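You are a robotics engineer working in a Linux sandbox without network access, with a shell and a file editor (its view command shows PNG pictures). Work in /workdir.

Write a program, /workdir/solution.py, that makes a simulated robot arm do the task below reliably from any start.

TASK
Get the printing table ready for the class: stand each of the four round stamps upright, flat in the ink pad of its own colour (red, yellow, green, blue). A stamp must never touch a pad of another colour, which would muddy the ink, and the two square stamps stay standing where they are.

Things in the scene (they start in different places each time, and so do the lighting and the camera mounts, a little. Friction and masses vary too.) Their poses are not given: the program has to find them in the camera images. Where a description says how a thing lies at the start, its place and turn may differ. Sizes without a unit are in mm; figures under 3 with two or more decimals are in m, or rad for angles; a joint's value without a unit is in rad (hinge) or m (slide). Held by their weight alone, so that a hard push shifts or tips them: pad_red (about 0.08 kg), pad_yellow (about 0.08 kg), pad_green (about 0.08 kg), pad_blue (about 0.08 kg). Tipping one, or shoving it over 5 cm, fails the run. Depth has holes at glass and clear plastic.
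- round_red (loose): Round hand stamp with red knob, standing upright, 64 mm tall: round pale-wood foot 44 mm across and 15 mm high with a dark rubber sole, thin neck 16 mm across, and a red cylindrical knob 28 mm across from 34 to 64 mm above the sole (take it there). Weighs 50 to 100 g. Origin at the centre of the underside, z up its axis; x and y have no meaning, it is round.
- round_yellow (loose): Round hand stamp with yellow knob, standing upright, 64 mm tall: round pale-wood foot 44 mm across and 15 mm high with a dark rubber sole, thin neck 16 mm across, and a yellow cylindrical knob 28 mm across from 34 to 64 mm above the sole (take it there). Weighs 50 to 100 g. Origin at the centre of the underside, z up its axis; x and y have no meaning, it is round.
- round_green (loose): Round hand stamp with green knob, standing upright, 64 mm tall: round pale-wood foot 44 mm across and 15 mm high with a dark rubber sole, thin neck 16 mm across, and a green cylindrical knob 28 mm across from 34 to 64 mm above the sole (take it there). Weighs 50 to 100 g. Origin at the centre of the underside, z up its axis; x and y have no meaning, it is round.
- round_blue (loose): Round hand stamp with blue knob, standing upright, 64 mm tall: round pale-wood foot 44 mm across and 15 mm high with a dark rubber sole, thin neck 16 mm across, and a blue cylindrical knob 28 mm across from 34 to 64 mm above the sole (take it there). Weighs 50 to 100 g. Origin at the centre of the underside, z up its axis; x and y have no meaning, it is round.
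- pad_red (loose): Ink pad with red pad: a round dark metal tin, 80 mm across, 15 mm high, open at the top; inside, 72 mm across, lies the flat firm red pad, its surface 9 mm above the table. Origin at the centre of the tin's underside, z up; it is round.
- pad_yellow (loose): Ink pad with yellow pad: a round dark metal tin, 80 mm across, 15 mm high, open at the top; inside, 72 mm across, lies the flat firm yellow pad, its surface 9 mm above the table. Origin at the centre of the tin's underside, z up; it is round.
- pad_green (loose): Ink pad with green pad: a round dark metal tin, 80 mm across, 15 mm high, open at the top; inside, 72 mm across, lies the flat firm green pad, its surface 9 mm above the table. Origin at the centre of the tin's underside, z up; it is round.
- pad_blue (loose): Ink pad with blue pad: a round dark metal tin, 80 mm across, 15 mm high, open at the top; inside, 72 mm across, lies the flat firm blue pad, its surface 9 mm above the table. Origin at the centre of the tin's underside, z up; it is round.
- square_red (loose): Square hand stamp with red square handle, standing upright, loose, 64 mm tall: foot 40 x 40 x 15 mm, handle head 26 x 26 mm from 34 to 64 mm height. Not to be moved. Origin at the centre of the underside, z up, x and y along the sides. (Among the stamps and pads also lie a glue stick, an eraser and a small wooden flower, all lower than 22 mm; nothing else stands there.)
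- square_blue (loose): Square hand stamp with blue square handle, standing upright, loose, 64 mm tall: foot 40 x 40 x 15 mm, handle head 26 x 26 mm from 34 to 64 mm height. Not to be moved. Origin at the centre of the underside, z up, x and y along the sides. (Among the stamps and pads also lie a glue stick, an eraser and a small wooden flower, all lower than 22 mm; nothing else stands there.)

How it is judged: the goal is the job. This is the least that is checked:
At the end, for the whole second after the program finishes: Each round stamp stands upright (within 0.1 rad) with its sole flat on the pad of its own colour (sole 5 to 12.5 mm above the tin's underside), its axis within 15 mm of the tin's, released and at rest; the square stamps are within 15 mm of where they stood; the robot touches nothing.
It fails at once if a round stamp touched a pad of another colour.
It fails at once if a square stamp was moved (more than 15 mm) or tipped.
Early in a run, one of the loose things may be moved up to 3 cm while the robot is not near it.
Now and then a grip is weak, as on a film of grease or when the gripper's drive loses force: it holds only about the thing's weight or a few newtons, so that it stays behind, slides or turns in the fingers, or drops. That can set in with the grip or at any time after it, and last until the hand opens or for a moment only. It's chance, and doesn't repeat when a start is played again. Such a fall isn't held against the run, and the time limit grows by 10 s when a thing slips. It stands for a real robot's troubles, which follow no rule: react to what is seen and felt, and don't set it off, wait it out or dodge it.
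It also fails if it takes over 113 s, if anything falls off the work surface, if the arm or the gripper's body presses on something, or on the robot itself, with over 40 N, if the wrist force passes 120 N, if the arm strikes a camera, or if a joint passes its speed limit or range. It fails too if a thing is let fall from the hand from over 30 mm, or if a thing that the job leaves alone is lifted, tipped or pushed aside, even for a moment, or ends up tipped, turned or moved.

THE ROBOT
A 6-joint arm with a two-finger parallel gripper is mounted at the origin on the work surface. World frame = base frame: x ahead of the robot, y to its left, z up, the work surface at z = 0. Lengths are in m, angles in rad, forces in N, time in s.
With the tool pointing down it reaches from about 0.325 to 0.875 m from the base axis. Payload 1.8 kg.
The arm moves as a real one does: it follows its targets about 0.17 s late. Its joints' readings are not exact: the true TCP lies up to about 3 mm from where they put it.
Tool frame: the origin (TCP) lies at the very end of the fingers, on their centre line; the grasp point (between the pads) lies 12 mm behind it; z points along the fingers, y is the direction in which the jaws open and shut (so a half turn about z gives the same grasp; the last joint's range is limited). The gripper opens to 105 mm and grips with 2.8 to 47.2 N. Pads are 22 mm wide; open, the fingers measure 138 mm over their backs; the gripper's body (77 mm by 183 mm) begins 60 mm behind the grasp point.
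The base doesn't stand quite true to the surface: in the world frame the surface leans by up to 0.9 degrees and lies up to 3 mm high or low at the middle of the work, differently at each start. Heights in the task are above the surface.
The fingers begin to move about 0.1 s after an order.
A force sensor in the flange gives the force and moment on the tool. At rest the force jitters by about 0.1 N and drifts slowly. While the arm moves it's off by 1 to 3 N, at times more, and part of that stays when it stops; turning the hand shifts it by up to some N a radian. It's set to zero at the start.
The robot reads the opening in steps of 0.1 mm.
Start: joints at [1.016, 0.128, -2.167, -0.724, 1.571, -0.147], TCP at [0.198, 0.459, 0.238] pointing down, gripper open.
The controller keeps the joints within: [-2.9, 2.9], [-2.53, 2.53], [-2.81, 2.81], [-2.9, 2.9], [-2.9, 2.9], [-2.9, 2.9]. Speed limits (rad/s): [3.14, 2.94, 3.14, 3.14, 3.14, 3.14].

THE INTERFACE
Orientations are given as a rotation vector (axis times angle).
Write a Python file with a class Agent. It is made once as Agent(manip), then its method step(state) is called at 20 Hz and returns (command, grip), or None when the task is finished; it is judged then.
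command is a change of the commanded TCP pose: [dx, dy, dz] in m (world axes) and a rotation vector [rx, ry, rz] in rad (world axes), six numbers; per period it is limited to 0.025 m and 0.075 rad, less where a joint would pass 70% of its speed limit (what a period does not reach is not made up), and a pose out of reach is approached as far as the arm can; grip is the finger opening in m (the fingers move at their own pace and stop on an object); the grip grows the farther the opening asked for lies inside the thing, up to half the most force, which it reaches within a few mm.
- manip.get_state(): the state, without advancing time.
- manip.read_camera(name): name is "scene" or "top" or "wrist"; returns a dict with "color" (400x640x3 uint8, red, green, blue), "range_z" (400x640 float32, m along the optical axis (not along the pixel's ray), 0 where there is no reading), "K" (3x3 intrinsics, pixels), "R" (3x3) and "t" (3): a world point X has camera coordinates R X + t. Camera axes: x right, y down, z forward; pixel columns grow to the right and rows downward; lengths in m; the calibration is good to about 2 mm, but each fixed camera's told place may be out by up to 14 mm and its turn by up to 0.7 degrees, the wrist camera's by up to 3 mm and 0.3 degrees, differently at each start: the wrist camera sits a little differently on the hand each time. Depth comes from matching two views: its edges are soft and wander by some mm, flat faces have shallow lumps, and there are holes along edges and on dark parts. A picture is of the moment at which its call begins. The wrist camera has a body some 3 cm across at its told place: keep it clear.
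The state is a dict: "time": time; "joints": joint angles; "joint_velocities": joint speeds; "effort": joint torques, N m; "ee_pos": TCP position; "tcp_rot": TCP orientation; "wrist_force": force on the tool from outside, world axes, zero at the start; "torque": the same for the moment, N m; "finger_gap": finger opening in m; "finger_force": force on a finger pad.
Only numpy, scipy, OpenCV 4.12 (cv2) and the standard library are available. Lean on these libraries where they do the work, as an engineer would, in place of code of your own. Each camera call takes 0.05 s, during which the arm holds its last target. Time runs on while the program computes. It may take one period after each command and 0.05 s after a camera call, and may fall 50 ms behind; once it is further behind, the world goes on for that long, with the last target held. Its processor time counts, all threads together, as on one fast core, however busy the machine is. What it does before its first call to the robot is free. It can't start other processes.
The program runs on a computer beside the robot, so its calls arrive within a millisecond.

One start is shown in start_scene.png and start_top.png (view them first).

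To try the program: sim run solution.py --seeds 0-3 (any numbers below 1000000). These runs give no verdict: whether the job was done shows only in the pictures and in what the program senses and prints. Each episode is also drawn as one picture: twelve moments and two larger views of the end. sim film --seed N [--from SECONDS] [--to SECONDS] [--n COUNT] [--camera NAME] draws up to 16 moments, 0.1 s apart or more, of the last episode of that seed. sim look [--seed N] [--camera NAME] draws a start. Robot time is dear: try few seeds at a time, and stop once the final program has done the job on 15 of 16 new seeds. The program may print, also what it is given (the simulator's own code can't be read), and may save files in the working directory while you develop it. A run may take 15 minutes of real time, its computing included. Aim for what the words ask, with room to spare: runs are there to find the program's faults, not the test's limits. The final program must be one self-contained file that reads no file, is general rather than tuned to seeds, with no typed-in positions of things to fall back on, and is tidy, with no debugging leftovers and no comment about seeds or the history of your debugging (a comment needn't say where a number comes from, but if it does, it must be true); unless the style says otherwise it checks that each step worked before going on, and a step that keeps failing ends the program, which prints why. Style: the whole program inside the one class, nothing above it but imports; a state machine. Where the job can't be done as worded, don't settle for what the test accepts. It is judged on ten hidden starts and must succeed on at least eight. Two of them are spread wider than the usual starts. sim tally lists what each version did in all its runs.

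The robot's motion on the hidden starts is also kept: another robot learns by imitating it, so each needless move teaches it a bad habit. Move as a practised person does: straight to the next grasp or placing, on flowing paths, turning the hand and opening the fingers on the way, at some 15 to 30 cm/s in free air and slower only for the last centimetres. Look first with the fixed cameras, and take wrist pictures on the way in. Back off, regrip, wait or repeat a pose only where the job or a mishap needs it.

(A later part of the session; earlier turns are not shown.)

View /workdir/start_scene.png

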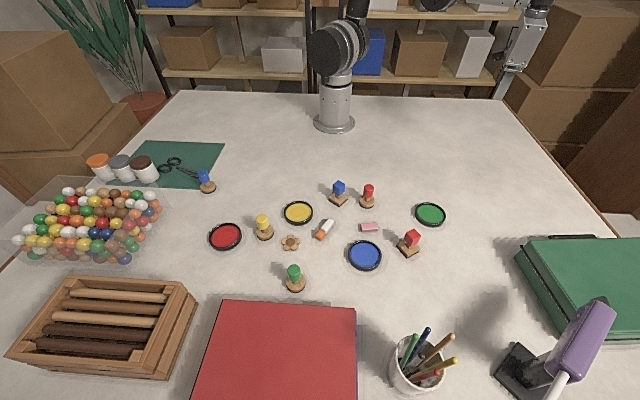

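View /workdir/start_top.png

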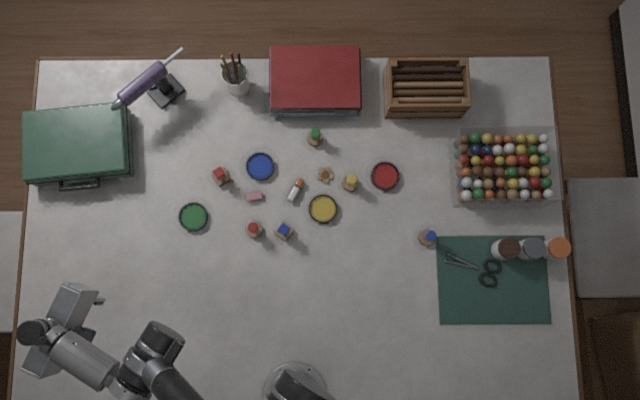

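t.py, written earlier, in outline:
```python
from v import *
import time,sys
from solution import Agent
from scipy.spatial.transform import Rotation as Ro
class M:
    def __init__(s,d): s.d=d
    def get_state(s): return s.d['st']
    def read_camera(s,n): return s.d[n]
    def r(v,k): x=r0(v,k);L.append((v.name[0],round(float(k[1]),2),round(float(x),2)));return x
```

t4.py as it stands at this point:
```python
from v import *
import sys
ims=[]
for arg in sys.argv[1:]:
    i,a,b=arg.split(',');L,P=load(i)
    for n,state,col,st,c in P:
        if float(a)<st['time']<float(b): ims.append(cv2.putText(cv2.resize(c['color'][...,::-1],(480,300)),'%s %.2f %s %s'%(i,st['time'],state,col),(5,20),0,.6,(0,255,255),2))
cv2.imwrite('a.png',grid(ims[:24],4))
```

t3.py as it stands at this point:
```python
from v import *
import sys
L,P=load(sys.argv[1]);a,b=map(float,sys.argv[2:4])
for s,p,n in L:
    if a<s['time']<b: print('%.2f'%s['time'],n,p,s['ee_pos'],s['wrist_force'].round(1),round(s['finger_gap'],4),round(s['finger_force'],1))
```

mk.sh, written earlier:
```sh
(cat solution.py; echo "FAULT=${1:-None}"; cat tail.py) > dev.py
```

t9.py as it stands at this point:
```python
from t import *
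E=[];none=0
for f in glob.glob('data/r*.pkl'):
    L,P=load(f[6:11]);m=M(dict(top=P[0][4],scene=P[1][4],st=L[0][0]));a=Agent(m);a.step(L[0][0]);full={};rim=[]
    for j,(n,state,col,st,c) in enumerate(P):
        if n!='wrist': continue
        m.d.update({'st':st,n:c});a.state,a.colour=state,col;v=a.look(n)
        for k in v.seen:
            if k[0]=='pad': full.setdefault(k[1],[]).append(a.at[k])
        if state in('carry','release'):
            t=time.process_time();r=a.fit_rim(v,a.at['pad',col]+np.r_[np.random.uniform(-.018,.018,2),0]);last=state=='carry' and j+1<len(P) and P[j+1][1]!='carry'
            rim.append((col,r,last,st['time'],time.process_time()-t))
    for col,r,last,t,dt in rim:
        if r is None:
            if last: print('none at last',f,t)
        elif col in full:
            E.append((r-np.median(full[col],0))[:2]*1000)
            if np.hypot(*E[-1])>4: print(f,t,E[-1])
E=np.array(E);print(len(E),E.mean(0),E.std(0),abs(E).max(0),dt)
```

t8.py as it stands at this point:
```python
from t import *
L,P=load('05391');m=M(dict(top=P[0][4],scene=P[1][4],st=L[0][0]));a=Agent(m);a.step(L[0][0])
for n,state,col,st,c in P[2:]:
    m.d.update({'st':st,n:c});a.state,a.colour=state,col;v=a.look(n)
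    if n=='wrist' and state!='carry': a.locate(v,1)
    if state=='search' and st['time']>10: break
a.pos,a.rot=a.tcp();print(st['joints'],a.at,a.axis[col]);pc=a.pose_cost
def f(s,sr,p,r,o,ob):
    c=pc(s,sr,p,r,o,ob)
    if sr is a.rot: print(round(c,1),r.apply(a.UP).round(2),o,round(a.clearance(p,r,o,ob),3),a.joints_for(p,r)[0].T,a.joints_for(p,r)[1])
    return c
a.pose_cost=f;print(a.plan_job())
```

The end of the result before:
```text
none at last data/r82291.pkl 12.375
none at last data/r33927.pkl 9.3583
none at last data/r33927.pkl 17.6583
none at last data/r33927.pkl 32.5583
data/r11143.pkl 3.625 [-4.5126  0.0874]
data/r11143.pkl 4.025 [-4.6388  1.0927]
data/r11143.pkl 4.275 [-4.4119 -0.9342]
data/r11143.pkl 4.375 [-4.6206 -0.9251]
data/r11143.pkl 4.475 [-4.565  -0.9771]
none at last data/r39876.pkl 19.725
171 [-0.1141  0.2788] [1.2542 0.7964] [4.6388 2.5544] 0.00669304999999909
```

```bash
cd /workdir; rm data/r*; sh mk.sh; sim run dev.py --seeds 115,20-24 | grep -v stands;  sh mk.sh "(1,0.45,0.08)"; sim run dev.py --seeds 12,13,14 | grep -v stands; cat > t10.py <<'E'
from t import *
for f in glob.glob('data/r*.pkl'):
    L,P=load(f[6:11]);m=M(dict(top=P[0][4],scene=P[1][4],st=L[0][0]));a=Agent(m);a.step(L[0][0]);sq={}
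    for n,state,col,st,c in P[2:]:
        m.d.update({'st':st,n:c});a.state,a.colour=state,col;v=a.look(n)
    e=[]
    for i in range(1,len(L)):
        if L[i][2]=='carry' and L[i-1][2]=='grip':
            g=L[i][0];j=i
            while L[j][0]['ee_pos'][2]<g['ee_pos'][2]+.029: j-=1
            e.append(round(1000*abs(Ro.from_rotvec(g['tcp_rot']).inv().apply(L[j][0]['ee_pos']-g['ee_pos'])[1])))
    cl=1;S=np.array([a.at['square',c] for c in a.SQUARES]);hand=1
    ring=np.vstack([s*[1,1,0]+[.0185*np.cos(t),.0185*np.sin(t),.064] for s in S for t in np.arange(16)*np.pi/8])
    for s,p,n in L:
        x=s['ee_pos'];hand=min(hand,abs(a.clearance(x,Ro.from_rotvec(s['tcp_rot']),s['finger_gap'],ring)))
        if n=='carry': cl=min(cl,np.hypot(np.maximum(a.apart(S,x)-.0405,0),np.maximum(x[2]-.037-S[:,2]-.015,0)).min())
    T=np.array([s['time'] for s,_,_ in L]);X=np.array([s['ee_pos'] for s,_,_ in L]);V=np.linalg.norm(np.gradient(X,T,axis=0),axis=1)
    print(f,'jaw err',e,'stamp-square %.3f hand-square %.3f'%(cl,hand),'vmax %.2f'%V.max(),'stalled high %.2f'%(.05*np.sum((V<.03)&(X[:,2]>.06)&(T>.7))))
E
python3 t10.py; sed -n 1,270p solution.py; awk 'length>120' solution.py
```

```text
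seed 115: ran (22.17 s, 0.67 s of it while the program computed)
  peaks (forces smoothed over 0.04 s; joint_speed as a share of its limit): {'wrist_N': 16.53, 'joint_speed': 0.31}
  printed:
       t 5.2 off [0.0009 0.0025 0.0488]
       t 10.4 off [0.0012 0.0003 0.0487]
       t 14.8 off [0.0017 0.0005 0.0488]
       t 19.7 off [0.0009 0.0002 0.0488]
    All four round stamps stand in their pads.
    id 11143
seed 20: ran (23.25 s, 0.6 s of it while the program computed)
  peaks (forces smoothed over 0.04 s; joint_speed as a share of its limit): {'wrist_N': 15.37, 'joint_speed': 0.3}
  printed:
       t 7.0 off [-0.0003  0.0015  0.0489]
       t 11.1 off [-0.0021  0.0015  0.0489]
       t 15.8 off [-0.0004 -0.0001  0.0488]
       t 20.8 off [0.0004 0.0005 0.0488]
    All four round stamps stand in their pads.
    id 94403
seed 21: ran (28.67 s, 0.68 s of it while the program computed)
  peaks (forces smoothed over 0.04 s; joint_speed as a share of its limit): {'wrist_N': 17.34, 'joint_speed': 0.32}
  printed:
       t 5.9 off [-0.0004  0.002   0.0486]
       t 10.4 off [0.0029 0.0002 0.0485]
    t 13.6 carry [ 0.5829 -0.2691  0.0752]
    The yellow stamp slipped out of the fingers.
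       t 19.1 off [0.0012 0.0006 0.0486]
    t 21.5 carry [0.659  0.1763 0.0716]
    The green stamp slipped out of the fingers.
       t 26.2 off [0.0023 0.0009 0.0487]
    All four round stamps stand in their pads.
    id 52121
seed 22: ran (23.62 s, 0.62 s of it while the program computed)
  peaks (forces smoothed over 0.04 s; joint_speed as a share of its limit): {'wrist_N': 20.44, 'joint_speed': 0.35}
  printed:
       t 5.6 off [ 0.0013 -0.      0.0487]
       t 10.8 off [ 0.0021 -0.001   0.0487]
       t 15.6 off [0.0013 0.0008 0.0485]
       t 21.2 off [ 0.0001 -0.0002  0.0487]
    All four round stamps stand in their pads.
    id 62673
seed 23: ran (24.39 s, 0.49 s of it while the program computed)
  peaks (forces smoothed over 0.04 s; joint_speed as a share of its limit): {'wrist_N': 18.46, 'joint_speed': 0.35}
  printed:
       t 6.0 off [-0.0001  0.0023  0.0488]
       t 10.9 off [-0.0007  0.0004  0.0487]
       t 17.2 off [0.001  0.0008 0.0489]
       t 22.0 off [0.0021 0.002  0.0487]
    All four round stamps stand in their pads.
    id 63581
seed 24: ran (23.32 s, 0.47 s of it while the program computed)
  peaks (forces smoothed over 0.04 s; joint_speed as a share of its limit): {'wrist_N': 16.87, 'joint_speed': 0.26}
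  printed:
       t 6.0 off [0.0015 0.0006 0.0486]
       t 12.0 off [0.0013 0.001  0.0488]
       t 16.8 off [0.0017 0.0007 0.0488]
       t 21.0 off [-0.      0.0022  0.0489]
    All four round stamps stand in their pads.
    id 09047
seed 20 drawn, picture: /workdir/pics/film_67_20.png
seed 21 drawn, picture: /workdir/pics/film_67_21.png
seed 22 drawn, picture: /workdir/pics/film_67_22.png
seed 23 drawn, picture: /workdir/pics/film_67_23.png
seed 24 drawn, picture: /workdir/pics/film_67_24.png
seed 115 drawn, picture: /workdir/pics/film_67_115.png
6 run
seed 12: ran (27.13 s, 0.68 s of it while the program computed)
  peaks (forces smoothed over 0.04 s; joint_speed as a share of its limit): {'wrist_N': 20.16, 'joint_speed': 0.33}
  printed:
    t 3.6 carry [0.4993 0.3082 0.0973]
    The blue stamp slipped out of the fingers.
       t 7.9 off [0.0007 0.0012 0.0489]
    t 11.5 carry [0.5551 0.0375 0.0936]
    The red stamp INJECTED.
       t 15.7 off [-0.0006  0.0016  0.0489]
       t 19.8 off [ 0.0013 -0.0006  0.0489]
       t 24.6 off [ 0.0007 -0.0004  0.0489]
    All four round stamps stand in their pads.
    id 05391
seed 13: ran (36.03 s, 0.62 s of it while the program computed)
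  peaks (forces smoothed over 0.04 s; joint_speed as a share of its limit): {'wrist_N': 22.49, 'joint_speed': 0.54}
  printed:
    t 4.5 carry [ 0.4941 -0.0067  0.0921]
    The red stamp INJECTED.
       t 12.0 off [0.0435 0.1574 0.0116]
    t 12.0 release [ 0.4327 -0.0702  0.0215]
    The red stamp does not stand in its pad yet.
       t 19.4 off [-0.0005 -0.0013  0.0486]
       t 24.3 off [ 0.0016 -0.0008  0.0488]
       t 28.7 off [0.0014 0.0007 0.0487]
       t 33.5 off [ 0.0013 -0.0002  0.0488]
    All four round stamps stand in their pads.
    id 42882
seed 14: ran (44.86 s, 0.76 s of it while the program computed)
  peaks (forces smoothed over 0.04 s; joint_speed as a share of its limit): {'wrist_N': 17.22, 'joint_speed': 0.49}
  printed:
    t 5.6 carry [ 0.366  -0.1773  0.0917]
    The yellow stamp INJECTED.
       t 13.6 off [-0.1712 -0.3097  0.0241]
    t 13.6 release [ 0.2843 -0.3367  0.0072]
    The yellow stamp is not where it was set down.
       t 19.5 off [-0.1712 -0.3097  0.024 ]
    t 19.5 release [ 0.2834 -0.338   0.0077]
    The yellow stamp is not where it was set down.
       t 27.2 off [-0.0017 -0.001   0.0488]
       t 32.2 off [0.0002 0.0004 0.049 ]
       t 37.0 off [-0.      0.0004  0.0491]
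       t 42.2 off [0.0006 0.0001 0.0492]
    All four round stamps stand in their pads.
    id 16534
seed 12 drawn, picture: /workdir/pics/film_70_12.png
seed 13 drawn, picture: /workdir/pics/film_70_13.png
seed 14 drawn, picture: /workdir/pics/film_70_14.png
3 run
data/r09047.pkl jaw err [4, 3, 6, 5] stamp-square 0.019 hand-square 0.014 vmax 0.33 stalled high 0.00
data/r05391.pkl jaw err [1, 0, 2, 7, 1, 6] stamp-square 0.037 hand-square 0.041 vmax 0.28 stalled high 0.75
data/r94403.pkl jaw err [4, 7, 6, 1] stamp-square 0.036 hand-square 0.033 vmax 0.28 stalled high 0.00
data/r62673.pkl jaw err [3, 4, 3, 0] stamp-square 0.035 hand-square 0.048 vmax 0.30 stalled high 0.00
data/r11143.pkl jaw err [1, 6, 4, 4] stamp-square 0.022 hand-square 0.016 vmax 0.30 stalled high 0.00
data/r42882.pkl jaw err [3, 1, 2, 2, 6, 6] stamp-square 0.027 hand-square 0.018 vmax 0.32 stalled high 1.95
data/r52121.pkl jaw err [1, 1, 7, 2, 7, 2] stamp-square 0.045 hand-square 0.028 vmax 0.31 stalled high 1.00
data/r63581.pkl jaw err [4, 2, 2, 4] stamp-square 0.026 hand-square 0.016 vmax 0.28 stalled high 0.00
data/r16534.pkl jaw err [2, 3, 2, 0, 3, 5, 4] stamp-square 0.020 hand-square 0.043 vmax 0.31 stalled high 2.60
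from itertools import permutations, product
from types import SimpleNamespace

import cv2
import numpy as np
from scipy.optimize import least_squares
from scipy.spatial import cKDTree
from scipy.spatial.transform import Rotation


class Agent:
    """Stands each round stamp in the ink pad of its colour.

    States:  survey -> choose -> reach -> grip -> carry -> seat -> release -> choose ...
             ... choose -> withdraw -> end.  A lost stamp leads to search, and on to choose.

    The map `at` holds a world point for each (kind, colour): the middle of the knob for the
    kinds "round" and "square", the middle of the inked face for "pad".
    """

    # Colours: OpenCV hue, its tolerance, least saturation.
    INKS = {"red": (0, 5, 55), "yellow": (26, 6, 50), "green": (63, 12, 34), "blue": (113, 10, 45)}
    WOOD = (14, 5, 50)
    SQUARES = ("red", "blue")

    # Things, in m. The parts of a stamp: radius, half side if square, bottom, top.
    FOOT = (0.022, 0.020, 0.0, 0.015)
    NECK = (0.008, 0.008, 0.015, 0.034)
    KNOB = (0.014, 0.013, 0.034, 0.064)
    SOLE = (0.022, 0.020, 0.0, 0.003)
    KNOB_Z = 0.049
    PAD_Z = 0.009
    UP = np.array([0.0, 0.0, 1.0])

    # Hand and motion.
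    OPEN = 0.060
    SQUEEZE = 0.008
    PERIOD = 0.05
    SPEED = 0.25
    ACCEL = 0.9
    JOINT_SPEED = 1.85      # below the speed at which the controller cuts a command short
    MAX_TRIES = 6

    def __init__(self, manip):
        self.manip = manip
        self.state = "survey"
        self.entered = 0.0
        self.sensed = None
        self.pos = self.rot = None      # commanded TCP pose
        self.opening = self.OPEN
        self.move = None
        self.at = {}
        self.axis = {colour: self.UP for colour in self.INKS}
        self.surveyed = {}              # the map as the fixed cameras first gave it
        self.corrections = {}           # first wrist sighting minus surveyed place
        self.shift = np.zeros(3)        # the median of these
        self.bias = {}                  # from each fixed camera's reading to the surveyed map
        self.clutter = None
        self.wrist_offset = None
        self.plane = np.zeros(3)
        self.todo = list(self.INKS)
        self.tries = dict.fromkeys(self.INKS, 0)
        self.colour = None
        self.job = None
        self.held = None                # knob point and stamp axis in the tool frame
        self.rest_force = 0.0
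        self.searches = 0
        self.last_seen = None

    def step(self, state):
        self.sensed = state
        if self.pos is None:
            self.pos, self.rot = self.tcp()
        getattr(self, "do_" + self.state)()
        if self.state == "end":
            return None
        return self.advance(), self.opening

    # ------------------------------------------------------------------ states

    def enter(self, state):
        self.state, self.entered = state, self.now()

    def give_up(self, why):
        print("Stopping:", why)
        self.enter("end")

    def do_survey(self):
        if self.survey():
            self.do_choose()
        elif self.now() > 5.0:
            self.give_up("the fixed cameras do not show four pads and six stamps")

    def do_choose(self):
        """Set off for the next stamp, or lift the hand away when none is left."""
        if not self.todo:
            self.start_move(np.r_[self.pos[:2], max(self.pos[2], 0.13)], self.rot)
            return self.enter("withdraw")
        if self.colour not in self.todo:
            self.colour = min(permutations(self.todo), key=self.tour_length)[0]
        self.tries[self.colour] += 1
        if self.tries[self.colour] > self.MAX_TRIES:
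            return self.give_up(f"the {self.colour} stamp is not placed after {self.MAX_TRIES} tries")
        self.job = self.plan_job()
        if self.job is None:
            others = [c for c in self.todo if self.tries[c] < self.tries[self.colour]]
            if not others:
                return self.give_up(f"there is no room to grasp the {self.colour} stamp")
            self.colour = others[0]
            return self.enter("choose")
        looks = [(0.14, "wrist"), (0.07, "wrist")]
        if not self.corrections:
            looks.insert(0, (0.30, "top"))
        self.start_move(self.grasp_point(self.job), self.job.grasp, drop=0.045, looks=looks)
        self.enter("reach")

    def do_reach(self):
        """Fly to the knob; go down round it only after the wrist camera has found it."""
        move, job = self.move, self.job
        if move.s > move.risen and self.sensed["ee_pos"][2] > 0.085 or move.s >= move.gate:
            self.opening = job.opening
        view = self.look_on_the_way()
        if view is not None and self.locate(view, within=0.05):
            if self.axis[self.colour] @ job.axis < np.cos(0.25):
                return self.mishap("has turned")
            if job.axis[2] > 0.9 and self.upright(self.colour):
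                if self.clearance(self.grasp_point(job), job.grasp, job.opening, self.obstacles()) < 0.008:
                    job = self.job = self.plan_job() or job
            self.retarget(self.grasp_point(job), job.grasp)
            move.cleared = True
        if move.waited > 0.5 and not move.cleared:
            self.mishap("is not where it was")
        elif self.touching(10.0):
            self.mishap("could not be reached: the fingers met something")
        elif move.done and (self.lag() < 0.005 or move.waited > 0.6):
            self.opening = job.width - self.SQUEEZE
            self.enter("grip")
            self.look("scene")

    def do_grip(self):
        """Wait until the fingers press on something of the expected width."""
        if self.holding() and self.sensed["finger_gap"] < self.job.width + 0.005:
            if self.sensed["finger_force"] > 8.0 or self.now() - self.entered > 0.6:
                self.start_carry()
        elif self.now() - self.entered > 0.9:
            self.mishap("was missed")

    def start_carry(self):
        pos, rot = self.tcp()
        job = self.job
        self.held = rot.inv().apply([self.at["round", self.colour] - pos, self.axis[self.colour]])
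        self.held[0, 1] = job.knob[1]       # the jaws have centred it
        job.place = self.plan_place(self.pos, self.rot, self.held, job)[1]
        self.start_move(self.place_point(job.place, self.held, job.spot), job.place, drop=0.018,
                        looks=[(0.12, "wrist"), (0.03, "wrist")], loaded=True)
        self.enter("carry")

    def do_carry(self):
        """Carry the stamp over, watching the pad and how the stamp sits in the fingers."""
        move, job = self.move, self.job
        if not self.holding():
            return self.mishap("slipped out of the fingers")
        view = self.look_on_the_way()
        if view is not None:
            self.check_hold(view)
            self.check_pad(view)
            if self.clearance(self.place_point(job.place, self.held, job.spot),
                              job.place, job.opening, self.obstacles()) < 0.006:
                job.place = self.plan_place(self.pos, self.rot, self.held, job)[1]
            self.retarget(self.place_point(job.place, self.held, job.spot), job.place)
            move.cleared |= job.spot is not None or ("pad", self.colour) in view.seen or move.waited > 0.25
        if self.landed() or move.done:
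            self.enter("seat")
            self.do_seat()

    def do_seat(self):
        """Ease down until the sole is felt to bear."""
        sunk = self.move.goal[2] - self.sensed["ee_pos"][2]
        if not self.holding():
            self.mishap("slipped out of the fingers")
        elif self.landed() or sunk > 0.005 or self.now() - self.entered > 1.5:
            self.start_move(np.r_[self.pos[:2], self.sensed["ee_pos"][2] - 0.002], self.rot)
            self.opening = self.job.opening
            self.enter("release")
            self.look("top")
            self.look("scene")
        else:
            self.move.wanted[2] -= 0.0005

    def do_release(self):
        """Once the fingers are open, see how the stamp stands."""
        if self.sensed["finger_gap"] > self.job.width + 0.007:
            self.at["round", self.colour] = self.pos + self.rot.apply(self.held[0])
            self.held = None
            view = self.look("wrist")
            self.check_pad(view)
            if not self.locate(view, within=0.03):
                self.mishap("is not where it was set down")
            elif self.in_pad() or (self.job.spot is not None and self.upright(self.colour)):
                self.go_on()
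            else:
                self.mishap("does not stand in its pad yet")
        elif self.now() - self.entered > 3.0:
            self.give_up("the fingers do not open")

    def go_on(self):
        if self.in_pad():
            print(f"The {self.colour} stamp stands in its pad.")
            self.todo.remove(self.colour)
        self.do_choose()

    def mishap(self, what):
        """Open, get the fingers above the stamps, and search."""
        print(f"The {self.colour} stamp {what}.")
        if self.held is not None:
            self.at["round", self.colour] = np.r_[self.sensed["ee_pos"][:2], self.KNOB_Z]
        self.held = self.last_seen = None
        self.searches = 0
        self.opening = self.job.opening
        self.start_move(np.r_[self.pos[:2], max(self.pos[2], 0.11)], self.rot)
        self.enter("search")

    def do_search(self):
        """Find the stamp with the wrist camera, and see that it has come to rest."""
        if not self.move.done or self.move.waited < 0.15:
            return
        key = "round", self.colour
        if self.last_seen is not None and self.now() - self.last_seen[0] < 0.3:
            return
        if self.now() - self.entered > 25.0:
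            return self.give_up(f"the {self.colour} stamp does not come to rest")
        if self.locate(self.look("wrist"), within=0.3):
            self.searches = 0
            still = self.last_seen is not None and self.apart(self.at[key], self.last_seen[1]) < 0.002
            calm = self.last_seen[2] + 1 if still else 0
            self.last_seen = self.now(), self.at[key], calm
            if calm >= (1 if self.upright(self.colour) else 2):
                self.go_on()
            return
        self.searches += 1
        if self.searches > 4:
            return self.give_up(f"the {self.colour} stamp cannot be found")
        strays = [point for name in self.bias for point in self.strays(self.look(name))]
        strays.sort(key=lambda point: self.apart(point, self.at[key]))
        strays = [point for point in strays if self.apart(point, self.at[key]) < 0.15 * self.searches]
        guess = strays[self.searches // 2 % len(strays)] if strays and self.searches != 2 else self.at[key]
        bearing = np.arctan2(guess[1], guess[0])
        radius = np.clip(np.hypot(*guess[:2]) - 0.03, 0.36, 0.75)
        above = np.array([radius * np.cos(bearing), radius * np.sin(bearing), 0.12 + 0.03 * self.searches])
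        self.start_move(above, Rotation.from_euler("xz", [np.pi, bearing]))

    def do_withdraw(self):
        """With the hand clear, check that no pad in view has lost its stamp since it was placed."""
        if not self.move.done:
            return
        views = [self.picture(name) for name in self.bias]
        missing = [c for c in self.INKS if not any(self.knob_over_pad(view, c) for view in views)
                   and not all(self.arm_hides(view, c) for view in views)]
        if missing:
            self.colour = missing[0]
            self.tries[self.colour] += 1
            if self.tries[self.colour] > self.MAX_TRIES:
                return self.give_up(f"the last check does not show the {self.colour} stamp in its pad")
            self.todo.append(self.colour)
            return self.mishap("is no longer seen in its pad")
        print("All four round stamps stand in their pads.")
        self.enter("end")

    # ------------------------------------------------------------------ senses
```

```bash
cd /workdir; sed -n 6,52p data/r16534.txt | cut -c1-250; python3 t4.py 16534,13.4,15.3 16534,6,9; python3 t3.py 05391 3.0 3.7
```

View /workdir/a.png

```text
5.64 -> search yellow [ 0.366  -0.1773  0.0917] gap 0.0393 fz 0.2  
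6.14   locate True [ 0.3014 -0.1073  0.0134] d [-0.0646  0.0701 -0.0356] [-0.8573  0.4888 -0.1612] 
6.54   locate True [ 0.3012 -0.1071  0.0134] d [-0.0002  0.0002 -0.    ] [-0.8639  0.4779 -0.1587] 
6.89   locate True [ 0.3009 -0.1069  0.0134] d [-0.0003  0.0002  0.0001] [-0.857   0.4903 -0.1587] 
6.89 -> reach yellow [ 0.3818 -0.1197  0.111 ] gap 0.0600 fz 0.2 (array([ 0.2848, -0.3354]), array([-2.2667,  0.5333]), 0.054, array([ 0.   ,  0.   , -0.008]), array([-0.2565,  0.1468, -0.9553])) 
8.24   locate True [ 0.2993 -0.1044  0.0136] d [-0.0017  0.0025  0.0002] [-0.8714  0.4679 -0.1476] 
8.54   locate True [ 0.2996 -0.1035  0.0136] d [ 0.0003  0.0009 -0.    ] [-0.8581  0.4933 -0.1425] 
9.49 -> grip yellow [ 0.3013 -0.102   0.0092] gap 0.0540 fz -0.4  
9.84 -> carry yellow [ 0.2984 -0.102   0.0073] gap 0.0276 fz -0.5  
11.74   hold [ 0.0018 -0.     -0.0081 -0.8973 -0.0247  0.4407] [-0.0001  0.     -0.0066] pad [ 0.4561 -0.0257  0.009 ]
12.09   hold [ 0.0014  0.0002 -0.008  -0.8978 -0.0097  0.4403] [-0.0001  0.     -0.0066] pad [ 0.4561 -0.0257  0.009 ]
12.74 -> seat yellow [ 0.2798 -0.331   0.0157] gap 0.0276 fz -1.0  
13.29 -> release yellow [ 0.2841 -0.3364  0.0077] gap 0.0276 fz 7.8  dz -0.0016
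13.64   locate False [ 0.2848 -0.3354  0.0331] d [0. 0. 0.] [-0.8581  0.4933 -0.1425] ('off', array([-0.1712, -0.3097,  0.0241]))
13.64 -> search yellow [ 0.2843 -0.3367  0.0072] gap 0.0393 fz -0.7  
14.39   locate True [ 0.2868 -0.3333  0.0147] d [ 0.002   0.002  -0.0184] [-0.6584 -0.7341 -0.1665] 
14.74   locate True [ 0.2865 -0.3343  0.0148] d [-0.0003 -0.001   0.0001] [-0.6448 -0.7478 -0.1585] 
15.09   locate True [ 0.2869 -0.3339  0.0147] d [ 0.0003  0.0004 -0.0001] [-0.6454 -0.7464 -0.1627] 
15.09 -> reach yellow [ 0.2841 -0.3363  0.1108] gap 0.0540 fz 0.1 (array([ 0.2848, -0.3354]), array([-2.2667,  0.5333]), 0.054, array([ 0.   ,  0.   , -0.008]), array([-0.1933, -0.2235, -0.9553])) 
15.24   locate True [ 0.2864 -0.3336  0.0146] d [-0.0004  0.0003 -0.0001] [-0.6496 -0.742  -0.166 ] 
15.74   locate True [ 0.2861 -0.334   0.0141] d [-0.0004 -0.0003 -0.0005] [-0.6308 -0.7577 -0.1672] 
16.54 -> grip yellow [ 0.2815 -0.3334  0.0071] gap 0.0540 fz -0.3  
16.89 -> carry yellow [ 0.2837 -0.3364  0.0083] gap 0.0276 fz 1.9  
17.49   hold [ 0.002   0.     -0.0077 -0.897  -0.0281  0.4412] [ 0.0015  0.     -0.0066] pad [ 0.4561 -0.0257  0.009 ]
18.04   hold [ 0.002   0.0002 -0.0076 -0.8966 -0.0223  0.4423] [ 0.0015  0.     -0.0066] pad [ 0.4561 -0.0257  0.009 ]
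18.64 -> seat yellow [ 0.2826 -0.333   0.0151] gap 0.0276 fz -1.0  
19.14 -> release yellow [ 0.2835 -0.3376  0.0082] gap 0.0276 fz 5.4  dz -0.0010
19.49   locate False [ 0.2848 -0.3354  0.033 ] d [0. 0. 0.] [-0.6308 -0.7577 -0.1672] ('off', array([-0.1712, -0.3097,  0.024 ]))
19.49 -> search yellow [ 0.2834 -0.338   0.0077] gap 0.0394 fz -0.3  
20.24   locate True [ 0.2861 -0.3349  0.0145] d [ 0.0013  0.0004 -0.0185] [-0.6679 -0.7251 -0.1678] 
20.64   locate True [ 0.2863 -0.3345  0.0147] d [0.0002 0.0004 0.0002] [-0.6552 -0.7371 -0.1654] 
20.99   locate True [ 0.2863 -0.3349  0.0148] d [ 0.     -0.0004  0.0001] [-0.6709 -0.7252 -0.1547] 
20.99 -> reach yellow [ 0.283  -0.3374  0.1109] gap 0.0540 fz -0.2 (None, None, 0.054, array([ 0.    ,  0.    , -0.0067]), array([ 0.4629,  0.5004, -0.7317])) 
21.79   locate True [ 0.2863 -0.3345  0.0135] d [ 0.      0.0004 -0.0013] [-0.6649 -0.7279 -0.1674] 
22.09   locate True [ 0.2862 -0.3348  0.013 ] d [-0.0002 -0.0002 -0.0005] [-0.6715 -0.724  -0.1578] 
22.89 -> grip yellow [ 0.2892 -0.3304  0.0124] gap 0.0540 fz -0.3  
23.24 -> carry yellow [ 0.2895 -0.3312  0.0101] gap 0.0276 fz 1.5  
25.79   hold [ 0.0004 -0.0001 -0.0049 -0.8324 -0.0136 -0.554 ] [-0.0015  0.     -0.0055] pad [ 0.4565 -0.0262  0.009 ]
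26.19   hold [ 0.0001 -0.0001 -0.005  -0.8344 -0.008  -0.5512] [-0.0015  0.     -0.0055] pad [ 0.4573 -0.0266  0.009 ]
26.64 -> seat yellow [ 0.4533 -0.0329  0.0594] gap 0.0276 fz -0.4  
26.84 -> release yellow [ 0.4565 -0.0306  0.0552] gap 0.0276 fz 3.1  dz 0.0024
27.19   locate True [ 0.4566 -0.0255  0.0575] d [ 0.0006 -0.0003 -0.0206] [0. 0. 1.] ('off', array([-0.0017, -0.001 ,  0.0488]))
27.19 -> reach green [ 0.458  -0.029   0.0557] gap 0.0393 fz 0.1 (None, None, 0.06, array([ 0.   ,  0.   , -0.015]), array([ 0.,  0., -1.])) 
28.34   locate True [ 0.4472 -0.1693  0.0478] d [-0.0002 -0.     -0.    ] [0. 0. 1.] 
28.64   locate True [ 0.4471 -0.1692  0.0474] d [-0.0003  0.0003  0.    ] [0. 0. 1.] 
29.39 -> grip green [ 0.4477 -0.1654  0.0352] gap 0.0600 fz -0.0  
29.79 -> carry green [ 0.4467 -0.1681  0.0335] gap 0.0275 fz 3.0  
3.03 carry [0.4757 0.2448 0.0753] [0.4738 0.2392 0.0371] [-1.  -0.8 -3.2] 0.0275 23.6
3.08 carry [0.4773 0.2512 0.0823] [0.4735 0.2391 0.042 ] [-1.1  0.2 -1.7] 0.0275 23.6
3.13 carry [0.4796 0.2601 0.0875] [0.4736 0.2391 0.0497] [-0.9 -0.4 -2. ] 0.0275 23.6
3.18 carry [0.4826 0.2717 0.0908] [0.4751 0.2397 0.059 ] [-2.2 -1.5 -0.9] 0.0275 23.6
3.23 carry [0.4857 0.2838 0.0919] [0.478  0.2422 0.0688] [-0.9 -1.9 -1.3] 0.0275 23.6
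3.28 carry [0.4888 0.2959 0.092 ] [0.4813 0.2476 0.0777] [-1.2 -1.6 -0.4] 0.0275 23.6
3.33 carry [0.4919 0.308  0.092 ] [0.4846 0.2555 0.0846] [-1.4 -1.  -0.3] 0.0275 23.6
3.38 carry [0.4966 0.3314 0.0922] [0.4878 0.2653 0.0891] [-0.2 -0.2 -0.5] 0.0275 23.6
3.48 carry [0.4989 0.3431 0.0918] [0.4942 0.2869 0.0954] [-1.2  0.6  0.9] 0.031 0.0
3.53 carry [0.5016 0.3548 0.0899] [0.4965 0.2966 0.0967] [-1.5 -0.8  0.5] 0.0249 0.0
3.58 search [0.5016 0.3548 0.0922] [0.4993 0.3082 0.0973] [-1.1 -0.6 -0.4] 0.0217 0.0
3.63 search [0.5016 0.3548 0.0967] [0.5023 0.3209 0.0974] [-0.4 -1.1  0.6] 0.0259 0.0
3.68 search [0.5016 0.3548 0.1034] [0.5047 0.3325 0.0967] [1.4 1.  0.4] 0.0253 0.0
```

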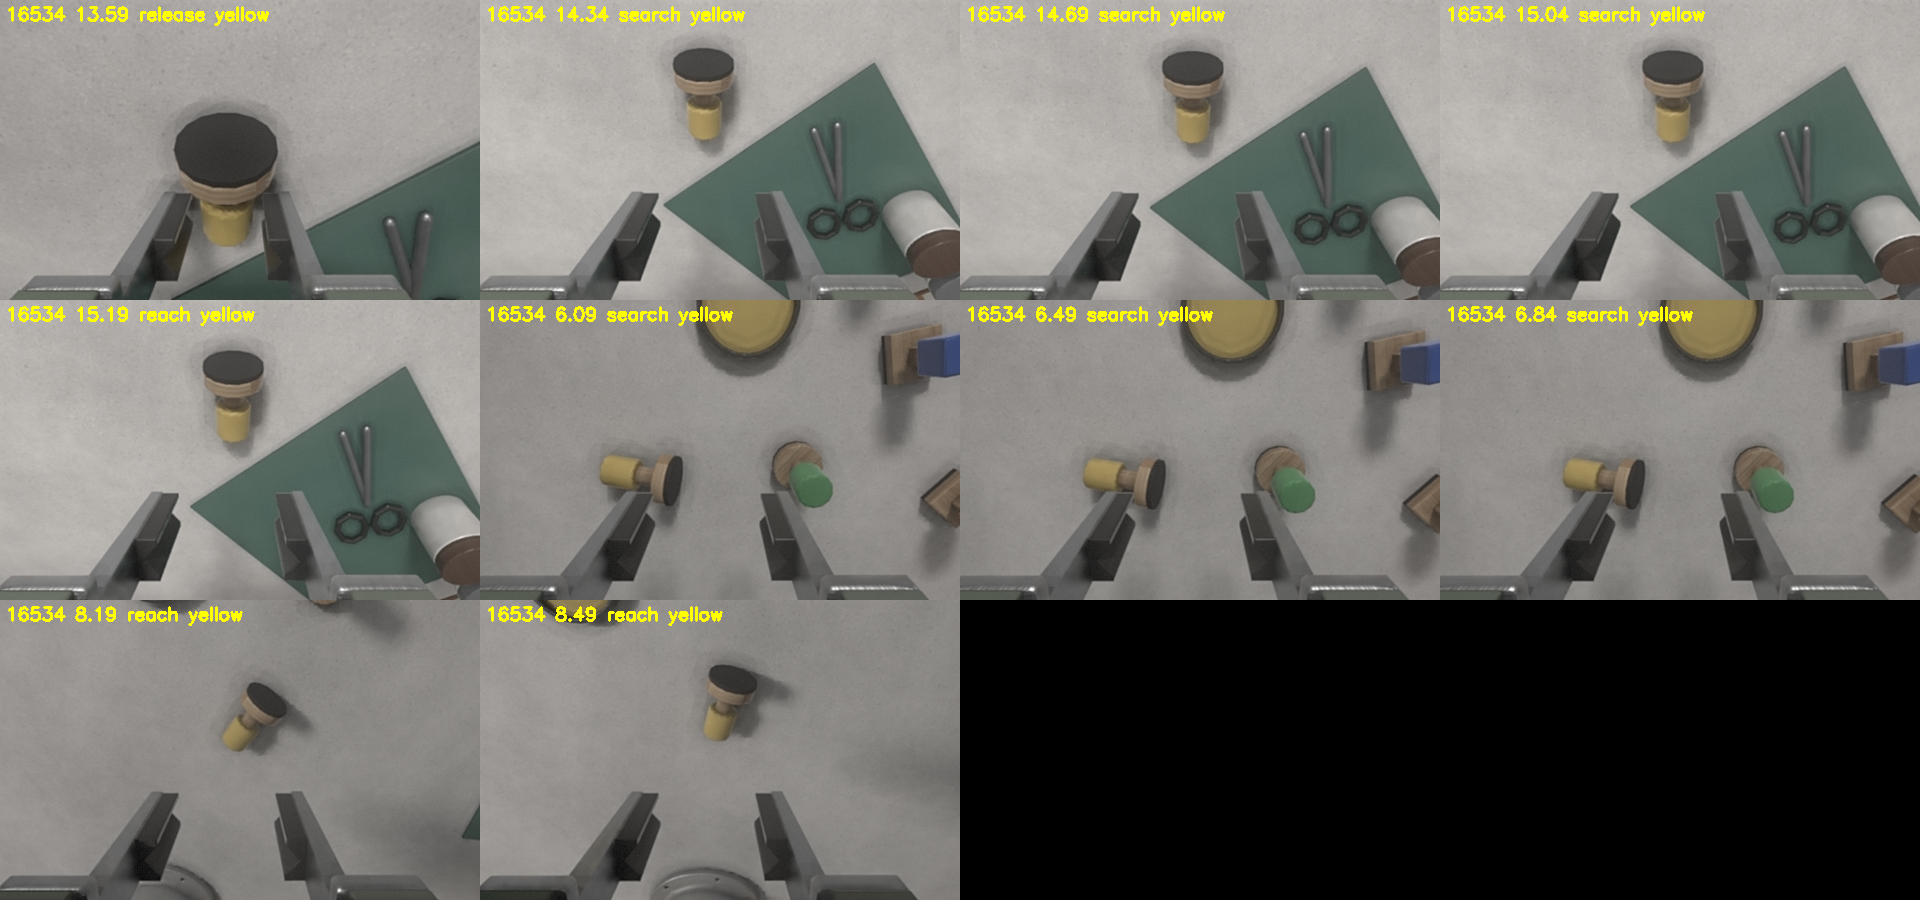

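```bash
cd /workdir; sed -i "s/05391/16534/; s/>10: break/>15: break/; s/if sr is a.rot: /if (sr is a.rot or 1) and r.apply(a.UP)[2]>-.85 and o>.05: /; s/print(round(c,1),/print(sr is a.rot,round(c,1),/" t8.py; python3 t8.py | cut -c1-200 | head -24
```

```text
[-0.8945  0.4926 -2.531  -1.5145  1.2797 -1.7814] {('pad', 'red'): array([0.4078, 0.3799, 0.009 ]), ('round', 'red'): array([0.5607, 0.085 , 0.049 ]), ('square', 'red'): array([ 0.5751, -0.2596,  0.04
True 0.9 [ 0.37  0.43 -0.83] 0.054 1.0 [[-1.266   0.706  -2.3752 -1.1656  2.0721 -2.2127]] [0.256]
True 201.0 [ 0.45  0.52 -0.73] 0.054 0.111 [[-1.3104  0.6902 -2.3084 -0.9452  2.1696 -2.3197]] [0.2627]
True 304.4 [ 0.51  0.59 -0.62] 0.054 -1.0 [[-1.3474  0.6915 -2.2224 -0.7018  2.2536 -2.44  ]] [0.2673]
True 203.1 [ 0.37  0.43 -0.83] 0.054 1.0 [[-1.266   0.706  -2.3752 -1.1656  2.0721  0.9289]] [0.256]
True 203.1 [ 0.45  0.52 -0.73] 0.054 0.111 [[-1.3104  0.6902 -2.3084 -0.9452  2.1696  0.8219]] [0.2627]
True 203.1 [ 0.51  0.59 -0.62] 0.054 0.108 [[-1.3474  0.6915 -2.2224 -0.7018  2.2536  0.7016]] [0.2673]
False 0.0 [ 0.36  0.43 -0.83] 0.054 1.0 [[-1.2687  0.698  -2.3663 -1.1384  2.0652 -2.2342]] [0.2584]
namespace(grasp=Rotation.from_matrix(array([[ 0.625 ,  0.7563, -0.1933],
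                            [ 0.7225, -0.6543, -0.2235],
                            [-0.2955,  0.    , -0.9553]])), knob=array([ 0.   ,  0.   , -0.008]), width=0.028, opening=0.054, axis=array([-0.6455, -0.7462, -0.1626]), place=None, spot=array([ 0.2848,
```

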